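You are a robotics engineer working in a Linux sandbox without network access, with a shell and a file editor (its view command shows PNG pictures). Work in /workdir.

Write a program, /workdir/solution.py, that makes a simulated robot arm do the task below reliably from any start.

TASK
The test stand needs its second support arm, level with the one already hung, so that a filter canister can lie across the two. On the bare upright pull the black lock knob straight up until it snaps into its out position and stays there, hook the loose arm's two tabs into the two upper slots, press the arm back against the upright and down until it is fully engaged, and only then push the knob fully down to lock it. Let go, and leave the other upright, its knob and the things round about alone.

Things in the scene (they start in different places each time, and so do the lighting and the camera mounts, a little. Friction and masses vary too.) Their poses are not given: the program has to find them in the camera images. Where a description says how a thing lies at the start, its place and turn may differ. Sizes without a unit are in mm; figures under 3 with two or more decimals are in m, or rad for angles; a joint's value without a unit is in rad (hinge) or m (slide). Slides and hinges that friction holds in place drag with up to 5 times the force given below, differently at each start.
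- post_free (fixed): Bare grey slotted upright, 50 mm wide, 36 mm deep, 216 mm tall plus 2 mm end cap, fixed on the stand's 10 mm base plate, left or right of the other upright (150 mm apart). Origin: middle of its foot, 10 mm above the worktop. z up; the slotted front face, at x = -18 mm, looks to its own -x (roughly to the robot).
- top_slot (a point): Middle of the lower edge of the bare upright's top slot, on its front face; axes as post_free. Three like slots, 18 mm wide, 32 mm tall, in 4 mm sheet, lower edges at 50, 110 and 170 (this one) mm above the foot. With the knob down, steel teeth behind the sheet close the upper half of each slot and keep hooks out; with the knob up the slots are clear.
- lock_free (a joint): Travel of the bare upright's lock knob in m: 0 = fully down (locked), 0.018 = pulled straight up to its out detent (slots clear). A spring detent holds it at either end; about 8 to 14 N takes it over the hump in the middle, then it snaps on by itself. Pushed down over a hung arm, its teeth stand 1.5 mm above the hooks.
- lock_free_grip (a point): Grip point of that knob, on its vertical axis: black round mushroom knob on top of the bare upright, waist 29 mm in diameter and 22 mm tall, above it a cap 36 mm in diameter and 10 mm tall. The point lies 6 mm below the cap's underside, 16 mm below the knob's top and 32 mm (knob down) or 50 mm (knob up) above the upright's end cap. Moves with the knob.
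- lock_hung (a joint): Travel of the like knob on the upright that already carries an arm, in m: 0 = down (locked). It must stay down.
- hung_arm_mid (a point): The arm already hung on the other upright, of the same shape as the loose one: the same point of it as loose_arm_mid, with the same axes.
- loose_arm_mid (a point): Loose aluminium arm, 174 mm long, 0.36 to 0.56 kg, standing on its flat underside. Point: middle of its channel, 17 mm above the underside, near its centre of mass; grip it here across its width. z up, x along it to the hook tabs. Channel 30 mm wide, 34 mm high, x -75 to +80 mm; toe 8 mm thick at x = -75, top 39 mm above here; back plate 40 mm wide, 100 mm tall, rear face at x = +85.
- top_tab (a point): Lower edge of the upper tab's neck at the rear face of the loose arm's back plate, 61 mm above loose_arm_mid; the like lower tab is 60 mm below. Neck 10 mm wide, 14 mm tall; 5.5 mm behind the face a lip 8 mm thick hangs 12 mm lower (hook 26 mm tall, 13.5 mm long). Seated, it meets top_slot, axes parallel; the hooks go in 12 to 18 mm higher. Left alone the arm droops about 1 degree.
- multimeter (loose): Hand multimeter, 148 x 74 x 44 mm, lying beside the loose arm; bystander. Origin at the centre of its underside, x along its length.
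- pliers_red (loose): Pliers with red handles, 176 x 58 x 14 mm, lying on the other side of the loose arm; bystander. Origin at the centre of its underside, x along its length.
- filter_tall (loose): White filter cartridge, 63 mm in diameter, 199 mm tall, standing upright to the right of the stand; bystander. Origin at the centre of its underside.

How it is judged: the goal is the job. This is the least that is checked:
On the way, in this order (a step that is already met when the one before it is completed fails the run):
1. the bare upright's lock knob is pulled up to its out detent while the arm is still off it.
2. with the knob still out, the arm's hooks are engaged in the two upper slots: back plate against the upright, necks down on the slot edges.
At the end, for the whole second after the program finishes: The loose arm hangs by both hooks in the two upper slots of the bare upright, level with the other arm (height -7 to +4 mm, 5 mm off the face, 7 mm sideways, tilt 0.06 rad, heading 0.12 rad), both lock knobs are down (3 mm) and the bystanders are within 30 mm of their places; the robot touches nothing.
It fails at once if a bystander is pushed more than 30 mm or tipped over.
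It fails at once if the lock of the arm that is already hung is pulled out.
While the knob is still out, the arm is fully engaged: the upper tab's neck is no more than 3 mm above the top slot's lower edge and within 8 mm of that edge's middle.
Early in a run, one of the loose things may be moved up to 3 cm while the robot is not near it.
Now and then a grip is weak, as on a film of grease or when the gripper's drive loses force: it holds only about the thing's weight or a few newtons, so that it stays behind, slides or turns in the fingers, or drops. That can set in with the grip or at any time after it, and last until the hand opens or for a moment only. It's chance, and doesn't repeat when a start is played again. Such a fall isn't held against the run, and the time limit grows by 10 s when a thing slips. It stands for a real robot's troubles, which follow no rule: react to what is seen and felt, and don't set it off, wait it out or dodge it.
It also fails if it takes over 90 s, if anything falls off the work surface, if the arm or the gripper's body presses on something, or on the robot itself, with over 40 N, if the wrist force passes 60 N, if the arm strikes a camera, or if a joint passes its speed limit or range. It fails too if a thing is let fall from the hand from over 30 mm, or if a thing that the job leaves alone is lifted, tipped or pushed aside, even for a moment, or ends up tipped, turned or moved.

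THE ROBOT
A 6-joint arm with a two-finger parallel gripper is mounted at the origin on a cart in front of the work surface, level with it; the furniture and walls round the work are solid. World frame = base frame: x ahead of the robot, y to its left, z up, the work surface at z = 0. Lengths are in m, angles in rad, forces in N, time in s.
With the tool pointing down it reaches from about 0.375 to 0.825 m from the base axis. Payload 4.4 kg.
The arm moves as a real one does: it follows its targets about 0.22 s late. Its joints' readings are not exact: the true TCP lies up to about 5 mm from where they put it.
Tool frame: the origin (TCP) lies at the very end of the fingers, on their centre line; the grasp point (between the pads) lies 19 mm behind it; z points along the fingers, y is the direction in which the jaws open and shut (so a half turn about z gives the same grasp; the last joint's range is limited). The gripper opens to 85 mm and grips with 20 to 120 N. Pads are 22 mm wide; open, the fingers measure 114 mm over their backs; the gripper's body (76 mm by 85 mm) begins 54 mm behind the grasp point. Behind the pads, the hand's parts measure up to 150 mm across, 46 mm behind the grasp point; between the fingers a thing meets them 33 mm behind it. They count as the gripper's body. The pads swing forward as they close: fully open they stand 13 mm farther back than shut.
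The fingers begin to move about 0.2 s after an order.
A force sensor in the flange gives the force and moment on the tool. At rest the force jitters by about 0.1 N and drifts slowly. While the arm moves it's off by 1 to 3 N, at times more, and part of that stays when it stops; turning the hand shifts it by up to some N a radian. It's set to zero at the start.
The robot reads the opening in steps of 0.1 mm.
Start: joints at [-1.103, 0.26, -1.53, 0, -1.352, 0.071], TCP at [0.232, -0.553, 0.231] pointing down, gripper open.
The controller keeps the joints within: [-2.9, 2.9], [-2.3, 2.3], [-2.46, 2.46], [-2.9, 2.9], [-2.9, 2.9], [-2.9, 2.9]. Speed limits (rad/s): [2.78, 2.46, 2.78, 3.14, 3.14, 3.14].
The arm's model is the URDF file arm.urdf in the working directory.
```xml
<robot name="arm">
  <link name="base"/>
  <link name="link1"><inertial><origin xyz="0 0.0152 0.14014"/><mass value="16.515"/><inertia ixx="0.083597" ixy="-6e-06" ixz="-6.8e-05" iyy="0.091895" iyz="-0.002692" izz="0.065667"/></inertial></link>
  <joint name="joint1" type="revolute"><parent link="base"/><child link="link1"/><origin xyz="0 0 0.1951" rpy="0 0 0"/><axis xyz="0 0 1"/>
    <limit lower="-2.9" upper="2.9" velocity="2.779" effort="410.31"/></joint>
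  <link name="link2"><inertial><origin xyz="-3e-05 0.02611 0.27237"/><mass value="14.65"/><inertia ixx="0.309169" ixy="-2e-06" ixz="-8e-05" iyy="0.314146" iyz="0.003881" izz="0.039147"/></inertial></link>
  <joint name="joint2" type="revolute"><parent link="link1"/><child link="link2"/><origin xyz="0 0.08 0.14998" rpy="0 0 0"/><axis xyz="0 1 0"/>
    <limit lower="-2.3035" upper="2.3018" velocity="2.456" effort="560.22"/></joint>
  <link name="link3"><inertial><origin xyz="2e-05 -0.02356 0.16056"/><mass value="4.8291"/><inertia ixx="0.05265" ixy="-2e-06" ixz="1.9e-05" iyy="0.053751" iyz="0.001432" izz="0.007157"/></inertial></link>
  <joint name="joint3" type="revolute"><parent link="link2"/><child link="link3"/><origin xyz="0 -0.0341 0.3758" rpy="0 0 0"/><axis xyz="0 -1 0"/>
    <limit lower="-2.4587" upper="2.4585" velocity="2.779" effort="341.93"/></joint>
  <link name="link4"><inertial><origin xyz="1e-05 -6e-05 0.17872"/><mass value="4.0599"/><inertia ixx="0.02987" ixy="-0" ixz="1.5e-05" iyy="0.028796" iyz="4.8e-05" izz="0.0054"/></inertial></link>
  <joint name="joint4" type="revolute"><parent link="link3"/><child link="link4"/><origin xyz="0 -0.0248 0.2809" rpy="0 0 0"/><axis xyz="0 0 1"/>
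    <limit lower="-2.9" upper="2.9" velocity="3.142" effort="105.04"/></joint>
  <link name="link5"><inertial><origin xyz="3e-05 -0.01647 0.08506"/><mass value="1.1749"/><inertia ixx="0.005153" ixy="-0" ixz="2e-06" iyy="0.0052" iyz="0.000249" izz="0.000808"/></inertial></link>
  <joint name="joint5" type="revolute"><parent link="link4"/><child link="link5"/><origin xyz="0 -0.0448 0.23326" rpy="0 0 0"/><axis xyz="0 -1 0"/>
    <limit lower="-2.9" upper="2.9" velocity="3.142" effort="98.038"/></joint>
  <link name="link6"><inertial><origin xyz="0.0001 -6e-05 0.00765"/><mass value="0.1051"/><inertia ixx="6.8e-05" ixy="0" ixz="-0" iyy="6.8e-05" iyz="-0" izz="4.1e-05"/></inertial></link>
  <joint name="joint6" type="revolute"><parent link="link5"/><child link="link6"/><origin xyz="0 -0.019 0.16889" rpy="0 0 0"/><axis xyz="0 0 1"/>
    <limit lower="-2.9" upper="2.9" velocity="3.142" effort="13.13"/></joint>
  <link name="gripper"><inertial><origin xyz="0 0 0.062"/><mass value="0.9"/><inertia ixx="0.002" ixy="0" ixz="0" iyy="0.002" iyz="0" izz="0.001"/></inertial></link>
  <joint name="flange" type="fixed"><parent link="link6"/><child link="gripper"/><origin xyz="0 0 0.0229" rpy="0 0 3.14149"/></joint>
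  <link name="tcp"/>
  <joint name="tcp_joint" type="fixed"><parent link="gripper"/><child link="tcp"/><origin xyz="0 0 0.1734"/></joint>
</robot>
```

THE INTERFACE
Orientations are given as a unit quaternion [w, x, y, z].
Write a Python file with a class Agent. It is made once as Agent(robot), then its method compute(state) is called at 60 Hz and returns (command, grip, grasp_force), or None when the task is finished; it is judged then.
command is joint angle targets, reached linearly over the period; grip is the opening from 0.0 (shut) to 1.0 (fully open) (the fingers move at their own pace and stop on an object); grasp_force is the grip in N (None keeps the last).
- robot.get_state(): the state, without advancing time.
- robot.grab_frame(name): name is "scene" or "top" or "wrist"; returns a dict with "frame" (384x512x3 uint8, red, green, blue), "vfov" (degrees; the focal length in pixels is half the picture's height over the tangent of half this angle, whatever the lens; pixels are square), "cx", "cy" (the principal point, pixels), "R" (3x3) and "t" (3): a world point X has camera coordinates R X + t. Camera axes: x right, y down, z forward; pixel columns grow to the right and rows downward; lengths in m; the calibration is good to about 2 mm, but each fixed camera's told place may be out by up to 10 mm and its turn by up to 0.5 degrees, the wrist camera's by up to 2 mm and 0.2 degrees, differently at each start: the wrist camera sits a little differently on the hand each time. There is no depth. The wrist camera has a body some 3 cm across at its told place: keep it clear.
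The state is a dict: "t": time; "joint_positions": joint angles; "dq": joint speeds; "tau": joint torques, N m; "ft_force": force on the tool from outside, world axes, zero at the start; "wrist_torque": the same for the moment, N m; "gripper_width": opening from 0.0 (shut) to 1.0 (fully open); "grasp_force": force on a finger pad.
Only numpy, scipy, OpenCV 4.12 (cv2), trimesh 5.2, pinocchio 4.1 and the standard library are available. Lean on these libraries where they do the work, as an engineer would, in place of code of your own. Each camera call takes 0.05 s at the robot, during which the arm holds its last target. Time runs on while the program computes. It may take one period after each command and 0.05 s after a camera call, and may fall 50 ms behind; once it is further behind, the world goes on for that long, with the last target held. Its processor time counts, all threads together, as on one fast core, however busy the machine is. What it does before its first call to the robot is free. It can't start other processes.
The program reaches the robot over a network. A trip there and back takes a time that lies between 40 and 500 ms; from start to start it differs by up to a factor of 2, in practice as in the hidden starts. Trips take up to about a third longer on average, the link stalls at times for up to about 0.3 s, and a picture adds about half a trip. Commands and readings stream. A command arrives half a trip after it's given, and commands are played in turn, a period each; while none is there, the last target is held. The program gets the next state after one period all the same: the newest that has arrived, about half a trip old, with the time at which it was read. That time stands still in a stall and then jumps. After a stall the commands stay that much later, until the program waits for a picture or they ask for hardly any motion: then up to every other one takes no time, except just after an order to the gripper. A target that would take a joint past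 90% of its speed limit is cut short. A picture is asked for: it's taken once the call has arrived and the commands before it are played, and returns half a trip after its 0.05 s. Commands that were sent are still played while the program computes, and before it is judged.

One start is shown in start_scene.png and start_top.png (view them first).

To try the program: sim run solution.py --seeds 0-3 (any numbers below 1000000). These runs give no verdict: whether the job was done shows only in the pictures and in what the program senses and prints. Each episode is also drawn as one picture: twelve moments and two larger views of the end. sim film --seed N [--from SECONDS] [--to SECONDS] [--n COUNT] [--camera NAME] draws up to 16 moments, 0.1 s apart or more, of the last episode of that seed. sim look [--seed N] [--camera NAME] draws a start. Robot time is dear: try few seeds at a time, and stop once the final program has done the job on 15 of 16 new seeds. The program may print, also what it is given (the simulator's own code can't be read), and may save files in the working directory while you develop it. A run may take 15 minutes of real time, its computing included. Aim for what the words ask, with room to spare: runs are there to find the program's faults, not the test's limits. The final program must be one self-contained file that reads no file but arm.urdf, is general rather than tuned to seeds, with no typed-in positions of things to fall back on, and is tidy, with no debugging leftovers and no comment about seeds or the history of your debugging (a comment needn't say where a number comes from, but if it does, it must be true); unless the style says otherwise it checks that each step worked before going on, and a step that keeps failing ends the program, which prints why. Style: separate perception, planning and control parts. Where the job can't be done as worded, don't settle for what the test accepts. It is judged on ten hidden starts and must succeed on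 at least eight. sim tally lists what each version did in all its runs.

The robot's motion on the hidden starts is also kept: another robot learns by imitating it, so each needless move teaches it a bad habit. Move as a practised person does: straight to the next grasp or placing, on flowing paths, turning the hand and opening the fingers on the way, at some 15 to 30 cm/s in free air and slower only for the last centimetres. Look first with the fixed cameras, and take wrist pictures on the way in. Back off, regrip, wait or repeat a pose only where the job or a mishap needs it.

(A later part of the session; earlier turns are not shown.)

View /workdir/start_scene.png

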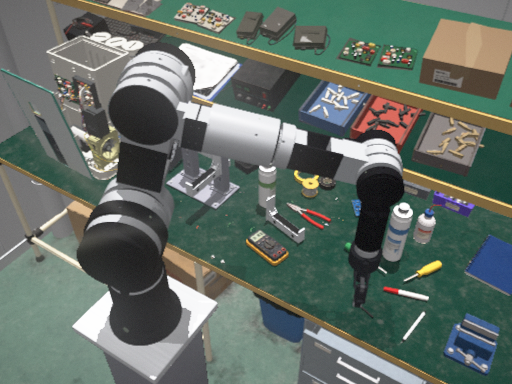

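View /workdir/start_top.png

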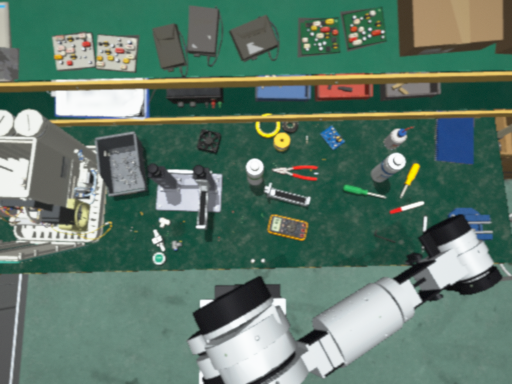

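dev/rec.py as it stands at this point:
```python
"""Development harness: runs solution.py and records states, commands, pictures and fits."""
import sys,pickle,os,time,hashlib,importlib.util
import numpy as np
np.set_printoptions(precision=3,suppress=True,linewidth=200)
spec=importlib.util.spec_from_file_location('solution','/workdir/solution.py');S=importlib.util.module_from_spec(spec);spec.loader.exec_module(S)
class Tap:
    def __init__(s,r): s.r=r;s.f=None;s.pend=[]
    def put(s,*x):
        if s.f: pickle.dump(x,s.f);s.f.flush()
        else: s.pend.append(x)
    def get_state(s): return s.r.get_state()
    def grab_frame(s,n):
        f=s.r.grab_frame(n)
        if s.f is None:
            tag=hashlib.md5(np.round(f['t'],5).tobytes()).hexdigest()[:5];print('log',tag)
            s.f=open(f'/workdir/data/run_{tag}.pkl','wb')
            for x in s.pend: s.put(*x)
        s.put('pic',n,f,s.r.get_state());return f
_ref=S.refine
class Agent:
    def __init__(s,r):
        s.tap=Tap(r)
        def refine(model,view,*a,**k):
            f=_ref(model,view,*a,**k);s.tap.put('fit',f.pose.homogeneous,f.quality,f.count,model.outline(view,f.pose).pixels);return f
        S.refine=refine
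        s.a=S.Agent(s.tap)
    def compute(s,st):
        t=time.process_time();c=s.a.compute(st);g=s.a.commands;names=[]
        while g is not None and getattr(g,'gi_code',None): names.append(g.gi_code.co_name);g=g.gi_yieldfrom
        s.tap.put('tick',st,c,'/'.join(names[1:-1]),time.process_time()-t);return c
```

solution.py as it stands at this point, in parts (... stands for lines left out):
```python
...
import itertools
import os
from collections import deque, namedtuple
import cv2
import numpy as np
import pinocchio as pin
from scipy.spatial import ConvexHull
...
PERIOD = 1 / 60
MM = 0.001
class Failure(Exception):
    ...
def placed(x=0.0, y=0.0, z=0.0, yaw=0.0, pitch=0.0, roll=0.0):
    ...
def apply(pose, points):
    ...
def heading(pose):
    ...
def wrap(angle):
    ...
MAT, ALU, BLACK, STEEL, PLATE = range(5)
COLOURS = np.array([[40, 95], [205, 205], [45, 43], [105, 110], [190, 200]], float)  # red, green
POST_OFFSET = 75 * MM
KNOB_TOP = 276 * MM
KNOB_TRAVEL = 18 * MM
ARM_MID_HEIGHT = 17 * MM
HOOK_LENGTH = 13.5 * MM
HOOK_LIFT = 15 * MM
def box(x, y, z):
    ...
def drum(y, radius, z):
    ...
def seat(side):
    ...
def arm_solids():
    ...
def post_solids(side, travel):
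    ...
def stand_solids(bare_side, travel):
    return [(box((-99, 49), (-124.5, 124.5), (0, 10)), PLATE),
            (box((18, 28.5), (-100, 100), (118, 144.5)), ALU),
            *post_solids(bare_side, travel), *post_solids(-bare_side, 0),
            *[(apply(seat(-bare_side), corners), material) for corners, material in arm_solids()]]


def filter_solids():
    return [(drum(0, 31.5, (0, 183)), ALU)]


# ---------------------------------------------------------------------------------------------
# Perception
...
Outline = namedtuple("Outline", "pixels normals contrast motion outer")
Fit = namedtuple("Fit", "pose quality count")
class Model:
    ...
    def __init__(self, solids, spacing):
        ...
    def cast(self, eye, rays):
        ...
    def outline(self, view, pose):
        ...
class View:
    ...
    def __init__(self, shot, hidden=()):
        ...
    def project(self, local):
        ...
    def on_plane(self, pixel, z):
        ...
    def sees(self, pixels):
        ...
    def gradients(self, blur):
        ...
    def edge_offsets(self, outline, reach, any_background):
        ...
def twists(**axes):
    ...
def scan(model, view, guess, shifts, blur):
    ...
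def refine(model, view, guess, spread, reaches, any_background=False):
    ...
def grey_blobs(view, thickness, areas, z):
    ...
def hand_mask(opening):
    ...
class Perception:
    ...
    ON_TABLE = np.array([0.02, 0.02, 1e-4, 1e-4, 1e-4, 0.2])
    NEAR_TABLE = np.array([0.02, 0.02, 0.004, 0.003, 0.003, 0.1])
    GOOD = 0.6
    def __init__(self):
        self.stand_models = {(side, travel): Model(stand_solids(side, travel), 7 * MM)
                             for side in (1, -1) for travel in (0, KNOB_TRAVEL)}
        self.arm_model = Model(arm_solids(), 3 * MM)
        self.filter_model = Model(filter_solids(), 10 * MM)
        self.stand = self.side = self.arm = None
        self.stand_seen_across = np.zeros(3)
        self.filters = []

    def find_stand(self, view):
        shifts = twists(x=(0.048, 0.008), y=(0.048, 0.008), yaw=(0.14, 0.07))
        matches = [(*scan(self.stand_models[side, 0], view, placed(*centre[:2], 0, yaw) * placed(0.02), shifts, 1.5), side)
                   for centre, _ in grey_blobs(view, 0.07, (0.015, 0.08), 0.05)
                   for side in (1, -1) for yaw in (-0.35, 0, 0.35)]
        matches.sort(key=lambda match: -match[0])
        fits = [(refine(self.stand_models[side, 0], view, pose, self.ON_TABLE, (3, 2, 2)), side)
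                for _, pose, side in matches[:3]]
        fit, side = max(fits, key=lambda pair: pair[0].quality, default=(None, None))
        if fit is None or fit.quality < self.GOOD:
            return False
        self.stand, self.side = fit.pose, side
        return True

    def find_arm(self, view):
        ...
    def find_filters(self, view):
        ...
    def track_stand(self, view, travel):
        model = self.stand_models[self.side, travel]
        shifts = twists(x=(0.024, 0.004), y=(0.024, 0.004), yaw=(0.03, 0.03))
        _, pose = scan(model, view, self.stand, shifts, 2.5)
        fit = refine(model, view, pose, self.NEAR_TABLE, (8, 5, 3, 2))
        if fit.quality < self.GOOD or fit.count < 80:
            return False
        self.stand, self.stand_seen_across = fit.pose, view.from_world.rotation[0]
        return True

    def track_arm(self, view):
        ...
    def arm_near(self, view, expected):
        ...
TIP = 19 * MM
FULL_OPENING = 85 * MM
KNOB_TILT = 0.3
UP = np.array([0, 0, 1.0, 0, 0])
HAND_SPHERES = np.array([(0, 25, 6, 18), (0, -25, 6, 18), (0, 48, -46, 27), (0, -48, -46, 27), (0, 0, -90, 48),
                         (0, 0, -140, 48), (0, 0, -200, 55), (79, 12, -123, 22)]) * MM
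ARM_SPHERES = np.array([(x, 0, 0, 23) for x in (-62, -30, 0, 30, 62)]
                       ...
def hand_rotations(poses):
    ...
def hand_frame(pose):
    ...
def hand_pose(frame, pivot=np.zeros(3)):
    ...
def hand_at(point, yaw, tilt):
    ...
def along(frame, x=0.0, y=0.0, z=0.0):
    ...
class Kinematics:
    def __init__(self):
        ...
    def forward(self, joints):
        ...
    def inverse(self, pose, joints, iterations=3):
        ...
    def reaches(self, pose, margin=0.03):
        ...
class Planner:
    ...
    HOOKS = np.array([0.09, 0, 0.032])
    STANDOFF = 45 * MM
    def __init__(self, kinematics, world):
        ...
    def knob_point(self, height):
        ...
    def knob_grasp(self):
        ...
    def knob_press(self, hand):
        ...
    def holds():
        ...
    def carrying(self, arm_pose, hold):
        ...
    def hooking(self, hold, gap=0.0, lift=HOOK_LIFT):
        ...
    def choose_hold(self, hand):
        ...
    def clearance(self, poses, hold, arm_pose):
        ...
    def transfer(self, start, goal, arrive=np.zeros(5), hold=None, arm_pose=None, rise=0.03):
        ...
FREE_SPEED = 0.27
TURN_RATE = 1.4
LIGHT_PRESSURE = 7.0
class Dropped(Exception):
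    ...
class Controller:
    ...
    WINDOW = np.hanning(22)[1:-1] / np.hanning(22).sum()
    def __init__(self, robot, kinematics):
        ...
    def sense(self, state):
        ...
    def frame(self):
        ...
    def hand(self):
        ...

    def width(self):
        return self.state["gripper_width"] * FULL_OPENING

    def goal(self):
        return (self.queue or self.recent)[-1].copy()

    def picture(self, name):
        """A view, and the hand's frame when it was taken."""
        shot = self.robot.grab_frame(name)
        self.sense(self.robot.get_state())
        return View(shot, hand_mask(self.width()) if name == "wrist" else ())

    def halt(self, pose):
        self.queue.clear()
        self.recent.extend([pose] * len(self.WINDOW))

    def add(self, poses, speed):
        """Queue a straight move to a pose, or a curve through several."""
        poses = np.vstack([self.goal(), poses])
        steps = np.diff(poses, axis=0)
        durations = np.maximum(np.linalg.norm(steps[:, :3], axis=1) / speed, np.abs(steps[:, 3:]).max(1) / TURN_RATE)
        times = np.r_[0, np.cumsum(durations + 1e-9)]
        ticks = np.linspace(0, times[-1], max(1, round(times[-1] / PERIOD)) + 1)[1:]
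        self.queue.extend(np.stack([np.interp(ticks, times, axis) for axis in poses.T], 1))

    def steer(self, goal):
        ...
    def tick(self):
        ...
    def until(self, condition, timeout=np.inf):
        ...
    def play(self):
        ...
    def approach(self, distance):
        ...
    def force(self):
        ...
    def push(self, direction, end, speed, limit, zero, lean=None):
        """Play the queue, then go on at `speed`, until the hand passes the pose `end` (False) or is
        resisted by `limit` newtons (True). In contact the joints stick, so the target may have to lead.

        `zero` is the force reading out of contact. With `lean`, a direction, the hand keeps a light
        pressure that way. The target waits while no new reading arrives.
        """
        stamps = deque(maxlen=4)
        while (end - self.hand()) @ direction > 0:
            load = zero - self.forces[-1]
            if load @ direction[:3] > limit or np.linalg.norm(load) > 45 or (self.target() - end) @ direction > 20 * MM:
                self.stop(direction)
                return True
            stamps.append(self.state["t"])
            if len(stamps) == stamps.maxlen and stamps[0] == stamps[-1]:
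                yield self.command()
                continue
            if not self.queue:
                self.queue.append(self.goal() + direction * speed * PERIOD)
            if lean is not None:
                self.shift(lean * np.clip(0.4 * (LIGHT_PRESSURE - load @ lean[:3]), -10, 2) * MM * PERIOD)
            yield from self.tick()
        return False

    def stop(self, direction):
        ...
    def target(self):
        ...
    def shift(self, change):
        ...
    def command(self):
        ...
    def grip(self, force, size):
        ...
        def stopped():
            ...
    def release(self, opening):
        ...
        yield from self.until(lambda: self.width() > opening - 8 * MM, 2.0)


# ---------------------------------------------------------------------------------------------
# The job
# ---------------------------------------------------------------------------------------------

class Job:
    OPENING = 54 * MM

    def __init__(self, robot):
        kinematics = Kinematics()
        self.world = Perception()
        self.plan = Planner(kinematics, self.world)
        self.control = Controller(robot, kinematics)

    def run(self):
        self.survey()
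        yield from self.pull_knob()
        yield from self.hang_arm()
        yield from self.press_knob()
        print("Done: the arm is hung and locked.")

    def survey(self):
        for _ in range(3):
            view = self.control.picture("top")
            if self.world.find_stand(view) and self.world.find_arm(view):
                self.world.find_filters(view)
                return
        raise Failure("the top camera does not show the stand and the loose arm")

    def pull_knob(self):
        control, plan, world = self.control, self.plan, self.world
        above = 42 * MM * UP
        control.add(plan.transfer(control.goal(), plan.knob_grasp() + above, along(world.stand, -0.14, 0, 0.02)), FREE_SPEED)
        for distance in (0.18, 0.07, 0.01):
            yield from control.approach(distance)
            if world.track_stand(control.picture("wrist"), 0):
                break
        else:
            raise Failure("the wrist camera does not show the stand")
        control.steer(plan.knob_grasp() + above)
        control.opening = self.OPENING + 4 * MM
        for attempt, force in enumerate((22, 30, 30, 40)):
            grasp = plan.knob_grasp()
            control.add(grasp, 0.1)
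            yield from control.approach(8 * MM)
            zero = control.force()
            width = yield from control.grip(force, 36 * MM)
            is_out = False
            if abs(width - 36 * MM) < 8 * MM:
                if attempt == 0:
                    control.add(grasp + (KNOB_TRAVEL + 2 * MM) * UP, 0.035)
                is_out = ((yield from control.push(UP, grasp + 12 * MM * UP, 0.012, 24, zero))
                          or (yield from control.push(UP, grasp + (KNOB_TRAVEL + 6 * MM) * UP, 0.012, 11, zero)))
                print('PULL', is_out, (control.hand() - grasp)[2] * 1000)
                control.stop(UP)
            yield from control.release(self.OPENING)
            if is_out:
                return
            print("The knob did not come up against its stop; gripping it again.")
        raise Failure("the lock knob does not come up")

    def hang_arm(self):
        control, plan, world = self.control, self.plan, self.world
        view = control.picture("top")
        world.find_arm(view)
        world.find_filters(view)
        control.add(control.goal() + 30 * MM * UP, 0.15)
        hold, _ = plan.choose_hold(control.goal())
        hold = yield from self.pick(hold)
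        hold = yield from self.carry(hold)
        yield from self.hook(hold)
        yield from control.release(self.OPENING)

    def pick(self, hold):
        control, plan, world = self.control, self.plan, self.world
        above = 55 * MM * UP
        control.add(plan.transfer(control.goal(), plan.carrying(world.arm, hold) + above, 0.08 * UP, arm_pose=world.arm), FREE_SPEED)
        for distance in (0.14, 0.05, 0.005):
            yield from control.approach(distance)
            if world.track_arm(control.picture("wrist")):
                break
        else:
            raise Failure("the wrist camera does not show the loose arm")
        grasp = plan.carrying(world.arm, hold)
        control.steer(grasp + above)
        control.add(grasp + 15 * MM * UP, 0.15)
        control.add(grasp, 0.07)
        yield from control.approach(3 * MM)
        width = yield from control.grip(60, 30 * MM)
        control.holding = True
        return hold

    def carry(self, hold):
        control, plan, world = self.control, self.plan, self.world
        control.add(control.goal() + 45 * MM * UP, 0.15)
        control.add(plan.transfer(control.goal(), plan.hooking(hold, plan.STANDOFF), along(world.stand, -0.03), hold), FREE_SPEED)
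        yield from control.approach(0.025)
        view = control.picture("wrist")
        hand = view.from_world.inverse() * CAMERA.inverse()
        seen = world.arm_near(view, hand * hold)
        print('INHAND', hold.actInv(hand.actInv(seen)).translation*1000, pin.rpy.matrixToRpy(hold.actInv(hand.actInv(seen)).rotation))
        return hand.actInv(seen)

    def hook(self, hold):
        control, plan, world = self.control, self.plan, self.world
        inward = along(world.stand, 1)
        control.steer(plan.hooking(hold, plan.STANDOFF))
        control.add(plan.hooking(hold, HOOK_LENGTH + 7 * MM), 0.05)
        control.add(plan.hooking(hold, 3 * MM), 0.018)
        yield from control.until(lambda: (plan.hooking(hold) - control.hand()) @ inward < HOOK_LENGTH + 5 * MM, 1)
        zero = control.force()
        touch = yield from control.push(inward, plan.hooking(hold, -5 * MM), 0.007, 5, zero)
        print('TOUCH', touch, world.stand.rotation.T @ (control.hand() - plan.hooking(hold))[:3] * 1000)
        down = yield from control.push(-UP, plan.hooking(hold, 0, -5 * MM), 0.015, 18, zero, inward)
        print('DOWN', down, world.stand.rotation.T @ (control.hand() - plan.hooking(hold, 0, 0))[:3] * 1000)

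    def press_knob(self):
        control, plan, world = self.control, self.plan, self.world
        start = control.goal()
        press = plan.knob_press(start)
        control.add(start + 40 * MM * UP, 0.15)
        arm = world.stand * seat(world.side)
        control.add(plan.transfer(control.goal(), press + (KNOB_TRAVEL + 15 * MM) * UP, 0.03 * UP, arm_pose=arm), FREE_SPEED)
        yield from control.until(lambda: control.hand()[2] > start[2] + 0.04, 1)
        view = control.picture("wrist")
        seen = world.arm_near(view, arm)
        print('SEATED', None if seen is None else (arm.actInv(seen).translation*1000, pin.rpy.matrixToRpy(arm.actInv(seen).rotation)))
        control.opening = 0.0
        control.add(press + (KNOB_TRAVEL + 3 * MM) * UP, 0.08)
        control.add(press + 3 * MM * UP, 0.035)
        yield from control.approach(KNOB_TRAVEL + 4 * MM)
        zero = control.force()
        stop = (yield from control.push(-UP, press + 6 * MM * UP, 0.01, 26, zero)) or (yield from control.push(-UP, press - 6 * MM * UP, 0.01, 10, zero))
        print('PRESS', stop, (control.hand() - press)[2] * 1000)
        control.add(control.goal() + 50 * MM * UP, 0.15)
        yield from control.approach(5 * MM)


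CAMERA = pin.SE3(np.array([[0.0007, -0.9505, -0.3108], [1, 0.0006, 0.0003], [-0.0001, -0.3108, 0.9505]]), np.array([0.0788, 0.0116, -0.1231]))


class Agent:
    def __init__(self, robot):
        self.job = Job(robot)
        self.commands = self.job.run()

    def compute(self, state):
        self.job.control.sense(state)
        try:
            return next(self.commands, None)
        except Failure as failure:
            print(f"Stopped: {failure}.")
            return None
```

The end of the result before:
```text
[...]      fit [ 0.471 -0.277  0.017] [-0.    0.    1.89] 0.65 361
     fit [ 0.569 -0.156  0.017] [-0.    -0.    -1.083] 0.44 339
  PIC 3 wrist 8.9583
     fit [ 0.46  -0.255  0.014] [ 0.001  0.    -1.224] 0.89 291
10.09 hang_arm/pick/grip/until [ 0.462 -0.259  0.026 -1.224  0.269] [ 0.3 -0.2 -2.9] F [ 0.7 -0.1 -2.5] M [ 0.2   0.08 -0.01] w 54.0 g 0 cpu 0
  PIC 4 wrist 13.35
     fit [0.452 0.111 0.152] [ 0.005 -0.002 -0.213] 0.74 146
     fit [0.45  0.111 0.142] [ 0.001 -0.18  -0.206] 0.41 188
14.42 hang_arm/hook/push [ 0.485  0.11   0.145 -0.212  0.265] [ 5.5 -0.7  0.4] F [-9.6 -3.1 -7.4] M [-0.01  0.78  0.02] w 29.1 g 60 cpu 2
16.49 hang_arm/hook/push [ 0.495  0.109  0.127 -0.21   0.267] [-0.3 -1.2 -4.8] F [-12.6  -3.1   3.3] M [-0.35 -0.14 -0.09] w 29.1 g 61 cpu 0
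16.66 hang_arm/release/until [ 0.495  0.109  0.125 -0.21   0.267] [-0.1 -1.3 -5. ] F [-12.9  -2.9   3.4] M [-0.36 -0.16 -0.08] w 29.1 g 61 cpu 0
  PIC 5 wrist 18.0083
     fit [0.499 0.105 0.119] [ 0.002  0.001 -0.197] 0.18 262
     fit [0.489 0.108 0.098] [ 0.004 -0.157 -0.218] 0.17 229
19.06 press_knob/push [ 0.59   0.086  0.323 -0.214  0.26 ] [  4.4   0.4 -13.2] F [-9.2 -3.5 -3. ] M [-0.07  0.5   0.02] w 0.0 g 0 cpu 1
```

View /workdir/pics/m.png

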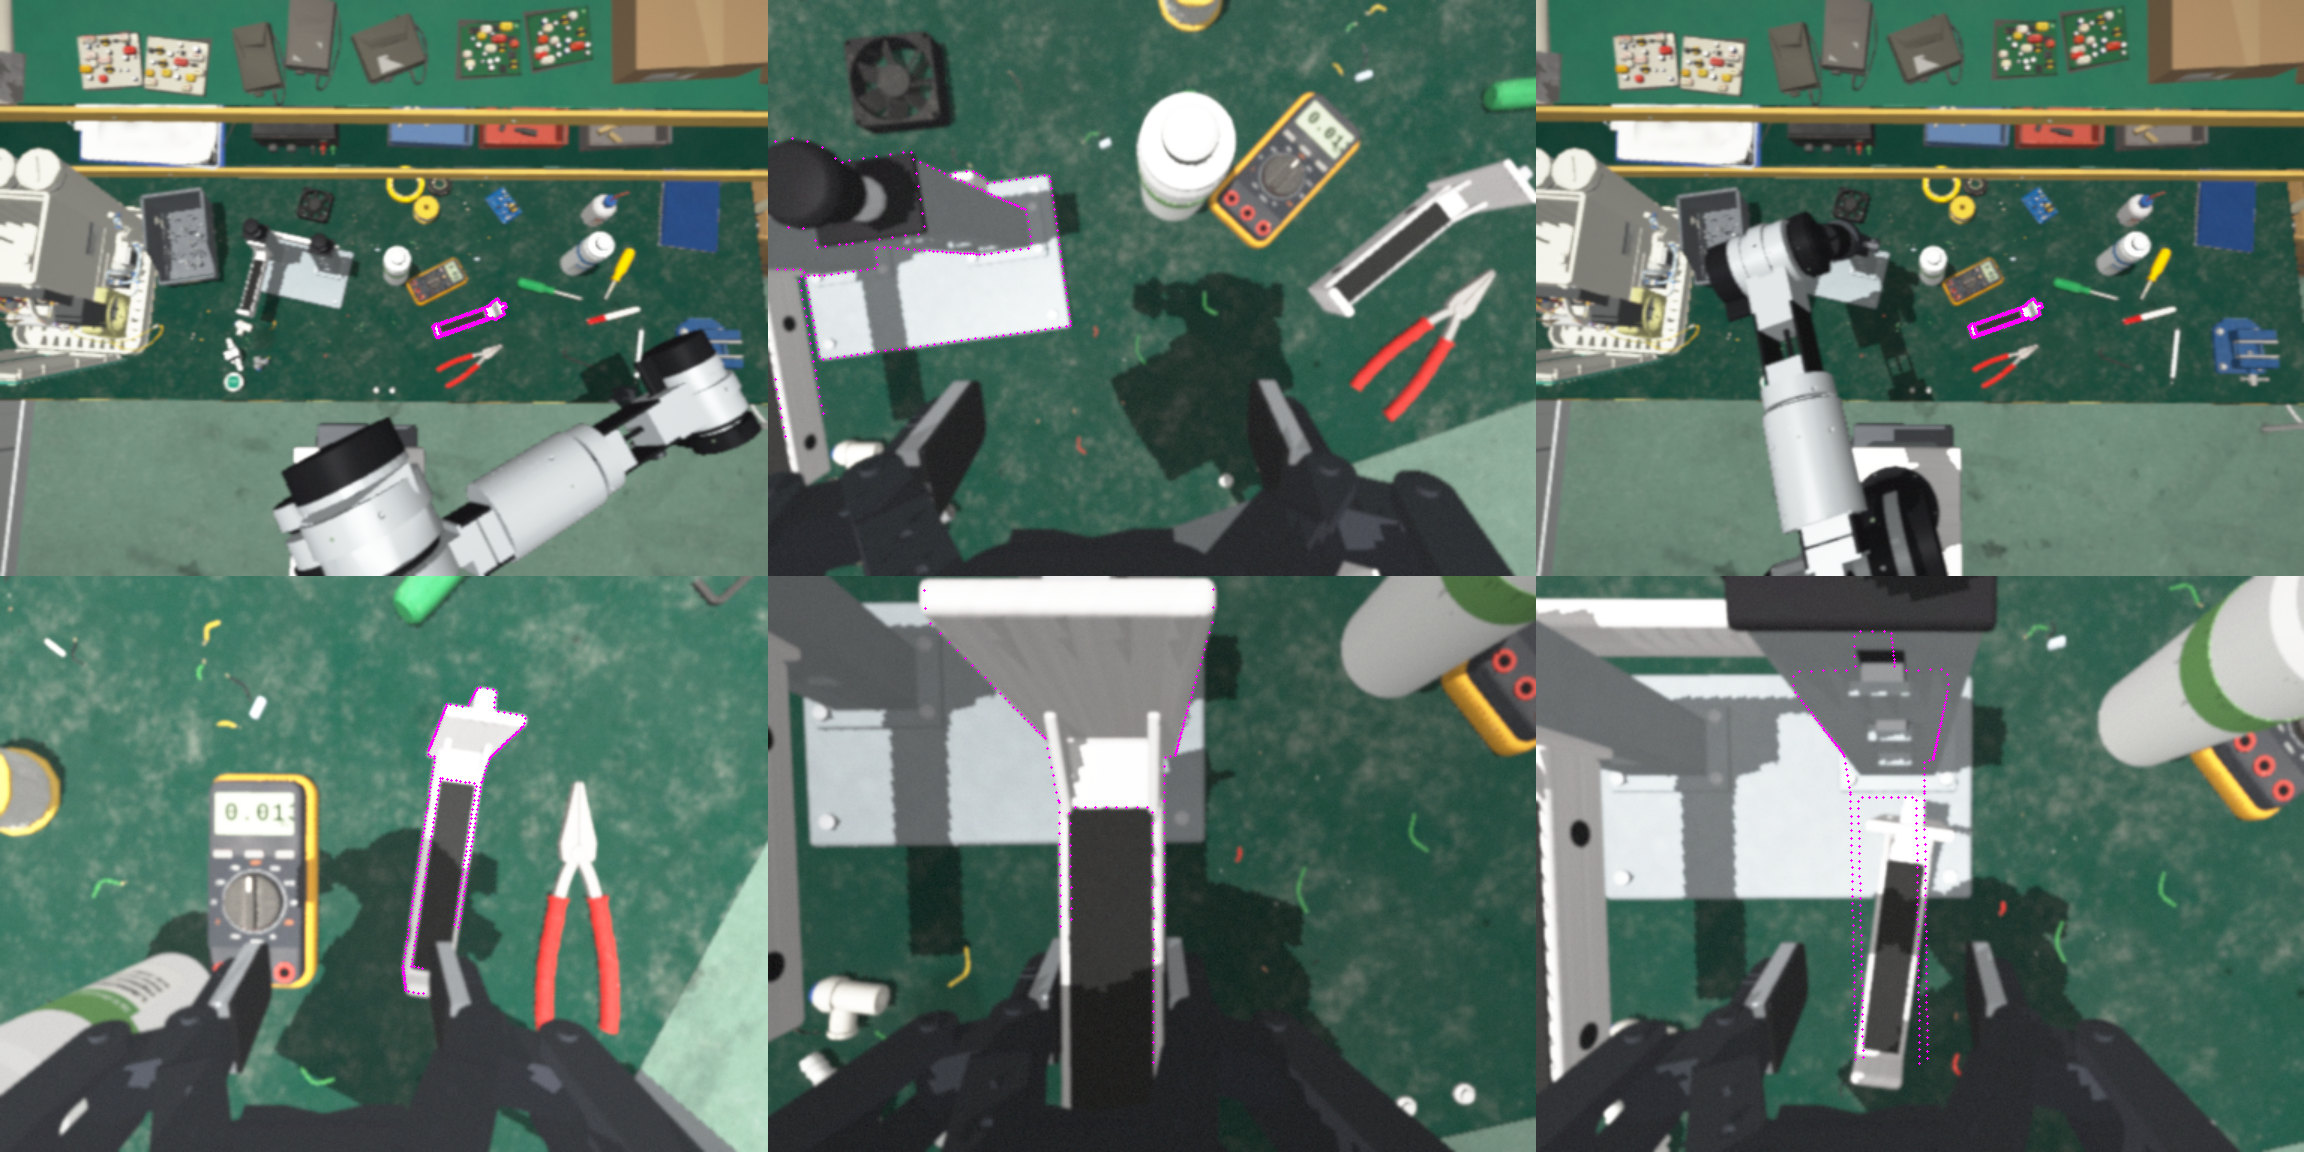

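```bash
cd /workdir; python - <<'E'
s=open('solution.py').read()
def rep(a,b,n=1):
    global s
    assert s.count(a)>=1,a
    s=s.replace(a,b)
rep("def filter_solids():",'''def pad_solids():
    """The inner faces of the fully open finger pads, in the hand's frame."""
    return [(box((-11, 11), (42.5 * side, 43 * side), (-25, 6)), BLACK) for side in (1, -1)]


def filter_solids():''')
rep("        self.stand_seen_across = np.zeros(3)\n","        self.pad_model = Model(pad_solids(), MM)\n        self.mount, self.mount_error = None, 0.0\n")
rep("        self.stand, self.stand_seen_across = fit.pose, view.from_world.rotation[0]\n","        self.stand = fit.pose\n")
rep("    def find_stand(self, view):",'''    def calibrate_wrist(self, shot, hand):
        """From a picture at rest with open fingers: where the camera sits on the hand, sideways error included."""
        view = View(shot)
        self.mount = view.from_world * hand
        fit = refine(self.pad_model, view, hand, np.array([2 * MM, 2 * MM, 2 * MM, 1e-4, 1e-4, 1e-4]), (7, 5, 3, 2))
        print('PADS', hand.actInv(fit.pose).translation * 1000, fit.quality)
        if fit.quality > 0.4:
            self.mount_error = np.clip(hand.actInv(fit.pose).translation[1], -3 * MM, 3 * MM)

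    def wrist_view(self, shot, opening):
        """The corrected view, and the hand's frame when it was taken."""
        view = View(shot, hand_mask(opening))
        hand = view.from_world.inverse() * self.mount
        view.from_world = self.mount * placed(y=self.mount_error) * hand.inverse()
        return view, hand

    def find_stand(self, view):''')
a=s.index("    def picture(");b=s.index("    def halt(")
s=s[:a]+'''    def picture(self, name):
        shot = self.robot.grab_frame(name)
        self.sense(self.robot.get_state())
        return shot

'''+s[b:]
rep('''    def add(self, poses, speed):
        """Queue a straight move to a pose, or a curve through several."""''','''    def add(self, poses, speed):
        """Queue a straight move to a pose, or a curve through several; a fast one eases off at its end."""''')
rep("        durations = np.maximum(np.linalg.norm(steps[:, :3], axis=1) / speed,","        lengths = np.linalg.norm(steps[:, :3], axis=1)\n        speeds = np.minimum(speed, 0.07 + 3 * np.cumsum(lengths[::-1])[::-1])\n        durations = np.maximum(lengths / speeds,")
rep("            load = zero - self.forces[-1]\n","            load = zero - self.forces[-1]\n            self.peak = max(self.peak, load @ direction[:3])\n")
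rep("        stamps = deque(maxlen=4)\n","        stamps, self.peak = deque(maxlen=4), 0.0\n")
s=s[:s.index("class Job:")]+'''class Job:
    OPENING = 54 * MM

    def __init__(self, robot):
        kinematics = Kinematics()
        self.world = Perception()
        self.plan = Planner(kinematics, self.world)
        self.control = Controller(robot, kinematics)

    def run(self):
        self.survey()
        yield from self.pull_knob()
        yield from self.hang_arm()
        yield from self.press_knob()
        print("Done: the arm is hung and locked.")

    def look(self):
        return self.world.wrist_view(self.control.picture("wrist"), self.control.width())

    def survey(self):
        self.world.calibrate_wrist(self.control.picture("wrist"), self.control.frame())
        for _ in range(3):
            view = View(self.control.picture("top"))
            if self.world.find_stand(view) and self.world.find_arm(view):
                self.world.find_filters(view)
                return
        raise Failure("the top camera does not show the stand and the loose arm")

    def pull_knob(self):
        control, plan, world = self.control, self.plan, self.world
        above = 38 * MM * UP
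        control.add(plan.transfer(control.goal(), plan.knob_grasp() + above, along(world.stand, -0.12, 0, 0.04)), FREE_SPEED)
        for distance in (0.08, 0.02, 0.003):
            yield from control.approach(distance)
            if world.track_stand(self.look()[0], 0):
                break
        else:
            raise Failure("the wrist camera does not show the stand")
        control.steer(plan.knob_grasp() + above)
        control.opening = self.OPENING + 4 * MM
        for attempt, force in enumerate((22, 30, 30, 40)):
            grasp = plan.knob_grasp()
            control.add(grasp, 0.1)
            yield from control.approach(10 * MM)
            zero = control.force()
            width = yield from control.grip(force, 36 * MM)
            print('KNOBGRIP', control.force() - zero, width)
            control.add(grasp + (KNOB_TRAVEL + 2 * MM) * UP, 0.04)
            blocked = yield from control.push(UP, grasp + 12 * MM * UP, 0.01, 25, zero)
            print('PULL', blocked, control.peak, (control.hand() - grasp)[2] * 1000)
            control.stop(UP)
            control.shift(4 * MM * UP)
            yield from control.release(self.OPENING)
            self.look()
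            if control.peak > 5:
                return
            print("The knob did not come up; gripping it again.")
        raise Failure("the lock knob does not come up")

    def hang_arm(self):
        control, plan, world = self.control, self.plan, self.world
        view = View(control.picture("top"))
        world.find_arm(view)
        world.find_filters(view)
        control.add(control.goal() + 30 * MM * UP, 0.15)
        hold, _ = plan.choose_hold(control.goal())
        yield from self.pick(hold)
        hold = yield from self.carry(hold)
        yield from self.hook(hold)
        yield from control.release(self.OPENING)

    def pick(self, hold):
        control, plan, world = self.control, self.plan, self.world
        above = 50 * MM * UP
        control.add(plan.transfer(control.goal(), plan.carrying(world.arm, hold) + above, 0.08 * UP, arm_pose=world.arm), FREE_SPEED)
        for distance in (0.11, 0.04, 0.005):
            yield from control.approach(distance)
            if world.track_arm(self.look()[0]):
                break
        else:
            raise Failure("the wrist camera does not show the loose arm")
        grasp = plan.carrying(world.arm, hold)
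        control.steer(grasp + above)
        control.add(grasp, 0.12)
        yield from control.approach(8 * MM)
        zero = control.force()
        width = yield from control.grip(90, 30 * MM)
        print('ARMGRIP', control.force() - zero, width)
        view, hand = self.look()
        seen = world.arm_near(view, hand * hold)
        print('ONTABLE', seen.translation * 1000, pin.rpy.matrixToRpy(seen.rotation), 'vis', world.arm.translation * 1000, 'hand z', hand.translation[2] * 1000)
        self.on_table = seen
        self.hold0 = hand.actInv(seen)
        control.holding = True

    def carry(self, hold):
        control, plan, world = self.control, self.plan, self.world
        control.add(control.goal() + 45 * MM * UP, 0.15)
        control.add(plan.transfer(control.goal(), plan.hooking(hold, plan.STANDOFF), along(world.stand, -0.04), hold), FREE_SPEED)
        yield from control.approach(0.05)
        view, hand = self.look()
        seen = world.arm_near(view, hand * self.hold0)
        d = self.hold0.actInv(hand.actInv(seen))
        print('INHAND', hand.actInv(seen).translation * 1000, 'change', d.translation * 1000, pin.rpy.matrixToRpy(d.rotation), 'A' if hold.rotation[0, 0] < 0 else 'B')
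        dz = apply(self.on_table, plan.HOOKS)[2] - plan.HOOKS[2] - ARM_MID_HEIGHT - apply(world.stand, apply(seat(world.side), plan.HOOKS))[2] + 0.119 + plan.HOOKS[2]
        print('STAND', world.stand.translation * 1000, pin.rpy.matrixToRpy(world.stand.rotation), 'table-ref dz', dz * 1000)
        world.stand = placed(z=dz) * world.stand
        return hand.actInv(seen)

    def hook(self, hold):
        control, plan, world = self.control, self.plan, self.world
        inward = along(world.stand, 1)
        control.steer(plan.hooking(hold, plan.STANDOFF))
        control.add(plan.hooking(hold, HOOK_LENGTH + 7 * MM), 0.05)
        control.add(plan.hooking(hold, 4 * MM), 0.018)
        yield from control.until(lambda: (plan.hooking(hold) - control.hand()) @ inward < HOOK_LENGTH + 5 * MM, 1)
        zero = control.force()
        touch = yield from control.push(inward, plan.hooking(hold, -6 * MM), 0.008, 6, zero)
        print('TOUCH', touch, world.stand.rotation.T @ (control.hand() - plan.hooking(hold))[:3] * 1000)
        if (plan.hooking(hold) - control.hand()) @ inward > 5 * MM:
            raise Failure('blocked')
        down = yield from control.push(-UP, plan.hooking(hold, 0, -5 * MM), 0.015, 16, zero, inward)
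        print('DOWN', down, world.stand.rotation.T @ (control.hand() - plan.hooking(hold, 0, 0))[:3] * 1000)
        view, hand = self.look()
        d = hold.actInv(hand.actInv(world.arm_near(view, hand * hold)))
        print('MOVED', d.translation * 1000, pin.rpy.matrixToRpy(d.rotation))

    def press_knob(self):
        control, plan, world = self.control, self.plan, self.world
        start = control.goal()
        press = plan.knob_press(start)
        control.add(start + 40 * MM * UP, 0.15)
        arm = world.stand * seat(world.side)
        control.add(plan.transfer(control.goal(), press + (KNOB_TRAVEL + 15 * MM) * UP, 0.03 * UP, arm_pose=arm), FREE_SPEED)
        yield from control.until(lambda: control.hand()[2] > start[2] + 0.03, 1)
        seen = world.arm_near(self.look()[0], arm)
        print('SEATED', None if seen is None else (arm.actInv(seen).translation*1000, pin.rpy.matrixToRpy(arm.actInv(seen).rotation)))
        control.opening = 0.0
        control.add(press + (KNOB_TRAVEL + 3 * MM) * UP, 0.08)
        control.add(press + 4 * MM * UP, 0.035)
        yield from control.approach(KNOB_TRAVEL + 4 * MM)
        zero = control.force()
        stop = (yield from control.push(-UP, press + 6 * MM * UP, 0.01, 26, zero))
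        peak = control.peak
        stop = stop or (yield from control.push(-UP, press - 6 * MM * UP, 0.008, 8, zero))
        print('PRESS', stop, peak, (control.hand() - press)[2] * 1000)
        control.add(control.goal() + 50 * MM * UP, 0.15)
        yield from control.approach(5 * MM)


'''+s[s.index("class Agent:"):]
open('solution.py','w').write(s)
E
sim run dev/rec.py --seeds 0,6
```

```text
seed 0: ran (21.99 s, 0.42 s of it while the program computed)
  peaks (forces smoothed over 0.04 s; joint_speed as a share of its limit): {'wrist_N': 43.21, 'joint_speed': 0.25}
  printed:
    log 5ecde
    PADS [-0.385  0.441 -1.661] 0.5092592592592593
    KNOBGRIP [-11.316  -8.662  11.952] 0.0348639344262295
    PULL False 15.559091254774534 12.244303121521193
    ARMGRIP [-3.446  4.764 22.031] 0.02863823185011709
    ONTABLE [ 461.515 -255.029   16.336] [ 0.005  0.001 -1.216] vis [ 461.121 -253.563   16.79 ] hand z 25.821341753639842
    INHAND [-5.863  0.084  8.59 ] change [ 0.333  0.016 -0.357] [ 0.001 -0.005  0.   ] B
    STAND [614.703 158.927   2.056] [ 0.004 -0.001 -0.207] table-ref dz -2.5336751257411807
    TOUCH True [ 2.202 -0.038 -0.138]
    DOWN True [ 2.368  0.232 13.694]
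    MOVED [-0.18  -0.028 -0.443] [-0.001 -0.004  0.003]
    SEATED (array([ 1.048,  0.377, -0.656]), array([-0.002, -0.009,  0.001]))
    PRESS True 4.154653100618237 2.6307487153240383
    Done: the arm is hung and locked.
seed 6: ran (25.55 s, 0.33 s of it while the program computed)
  peaks (forces smoothed over 0.04 s; joint_speed as a share of its limit): {'wrist_N': 20.55, 'joint_speed': 0.37}
  printed:
    log 5ecde
    PADS [ 0.756  0.526 -2.582] 0.6296296296296297
    KNOBGRIP [-8.    -6.557  6.192] 0.0348639344262295
    PULL False 13.194723059005463 12.140537246493166
    ARMGRIP [-0.107  0.292  1.766] 0.028776580796252924
    ONTABLE [ 506.919 -153.602   20.196] [-0.001 -0.05   3.034] vis [ 505.796 -153.612   17.77 ] hand z 22.99123633878608
    INHAND [4.4   0.06  2.835] change [ 0.132  0.001 -0.057] [-0.001 -0.006 -0.002] A
    STAND [635.235 157.508   2.268] [ 0.002 -0.    -0.048] table-ref dz 5.250043951752575
    TOUCH True [ 0.347  0.06  -0.215]
    DOWN True [ 1.771  0.289 10.737]
    MOVED [-0.138 -0.016  0.167] [ 0.    -0.017 -0.001]
    SEATED (array([ 2.792,  0.434, -4.817]), array([ 0.   , -0.015, -0.001]))
    PRESS True 12.209964463765502 -4.653907822334991
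    Done: the arm is hung and locked.
seed 0 drawn, picture: /workdir/pics/film_22_0.png
seed 6 drawn, picture: /workdir/pics/film_22_6.png
2 run
```

View /workdir/pics/film_22_6.png

```bash
cd /workdir; sed -i "s/if s.f is None:/if s.f is None and n=='top':/" dev/rec.py; rm data/run_*; sim run dev/rec.py --seeds 0,6
```

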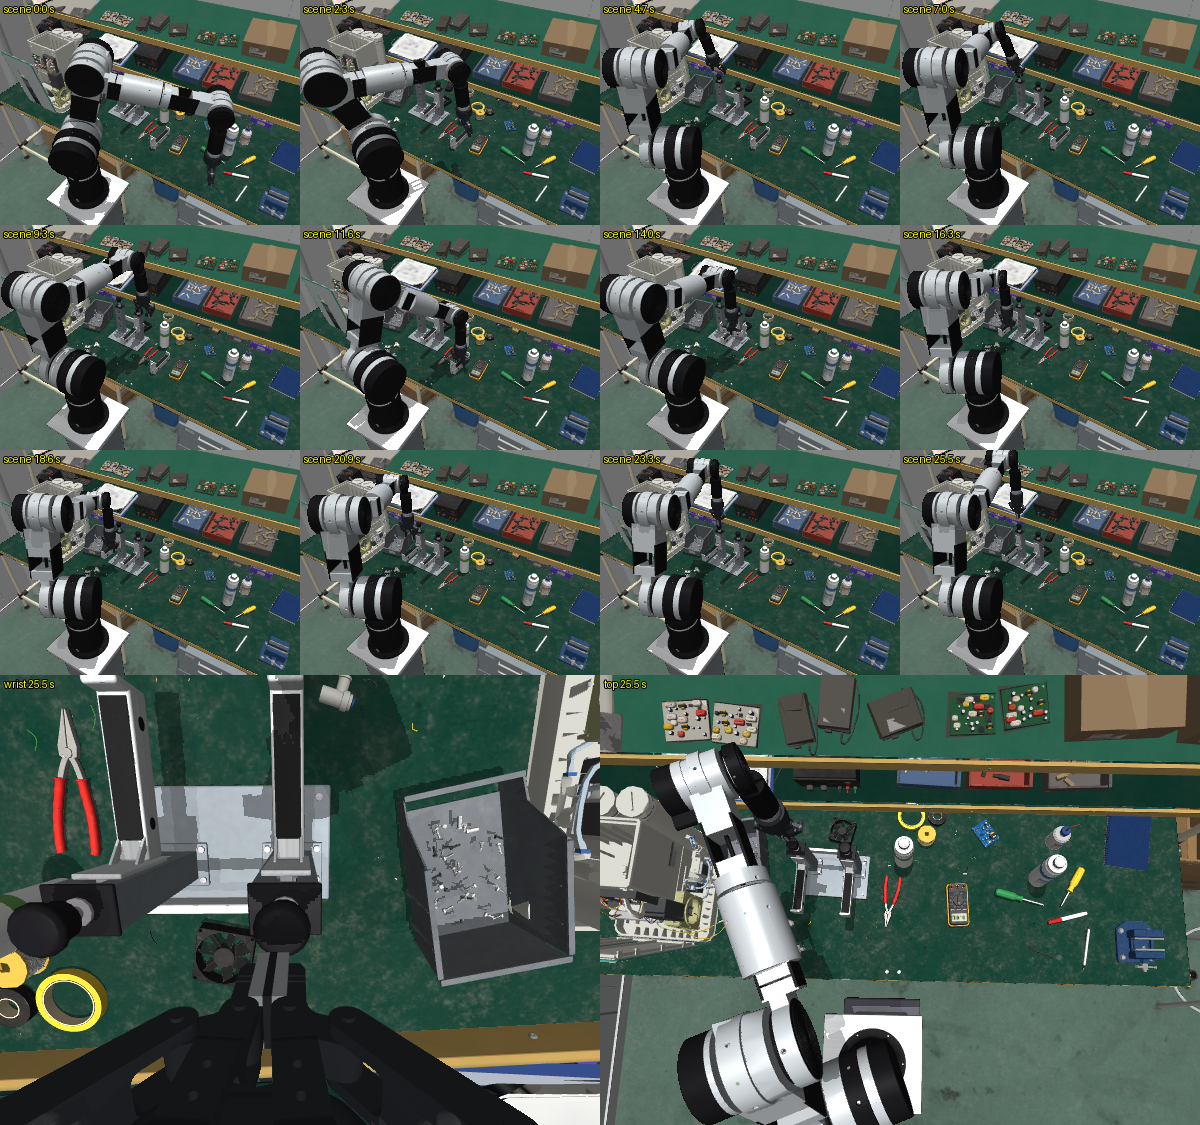

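```text
seed 0: stopped at 17.75 s: the force at the wrist passed 60 N (17.75 s, 0.29 s of it while the program computed)
  peaks (forces smoothed over 0.04 s; joint_speed as a share of its limit): {'wrist_N': 61.27, 'joint_speed': 0.25}
  printed:
    PADS [-0.385  0.441 -1.661] 0.5092592592592593
    log 56d72
    KNOBGRIP [-11.587  -8.498  14.433] 0.0348639344262295
    PULL False 14.377171811002036 12.299290465539514
    ARMGRIP [-2.446  5.444 20.218] 0.02863823185011709
    ONTABLE [ 461.977 -254.874   16.426] [ 0.005  0.001 -1.216] vis [ 461.109 -253.581   16.665] hand z 26.636050630573227
    INHAND [-6.371  0.12   9.119] change [ 0.337  0.006 -0.282] [ 0.001 -0.004  0.   ] B
    STAND [614.685 158.875   2.156] [ 0.004 -0.001 -0.207] table-ref dz -2.522925002522547
    TOUCH True [ 2.225 -0.038 -0.16 ]
    DOWN True [ 1.522  1.863 -1.417]
seed 6: ran (25.54 s, 0.29 s of it while the program computed)
  peaks (forces smoothed over 0.04 s; joint_speed as a share of its limit): {'wrist_N': 20.56, 'joint_speed': 0.37}
  printed:
    PADS [ 0.756  0.526 -2.582] 0.6296296296296297
    log c6a9f
    KNOBGRIP [-7.185 -6.716  6.159] 0.0348639344262295
    PULL False 14.536528760183815 12.108679909150212
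    ARMGRIP [ 0.473 -0.661  0.209] 0.028776580796252924
    ONTABLE [ 506.968 -153.709   20.069] [-0.001 -0.048  3.034] vis [ 505.717 -153.598   17.551] hand z 22.778224620263675
    INHAND [4.699 0.109 2.54 ] change [0.029 0.037 0.156] [-0.    -0.002 -0.002] A
    STAND [635.26  157.577   2.461] [ 0.002 -0.    -0.048] table-ref dz 4.702945330872094
    TOUCH True [ 0.626  0.025 -0.23 ]
    DOWN True [ 2.052  0.242 10.573]
    MOVED [ 0.158 -0.053  0.217] [ 0.    -0.026 -0.001]
    SEATED (array([ 4.577,  0.049, -8.153]), array([ 0.  , -0.07,  0.  ]))
    PRESS True 13.555319817502637 -4.297105211842512
    Done: the arm is hung and locked.
seed 0 drawn, picture: /workdir/pics/film_24_0.png
seed 6 drawn, picture: /workdir/pics/film_24_6.png
2 run
```

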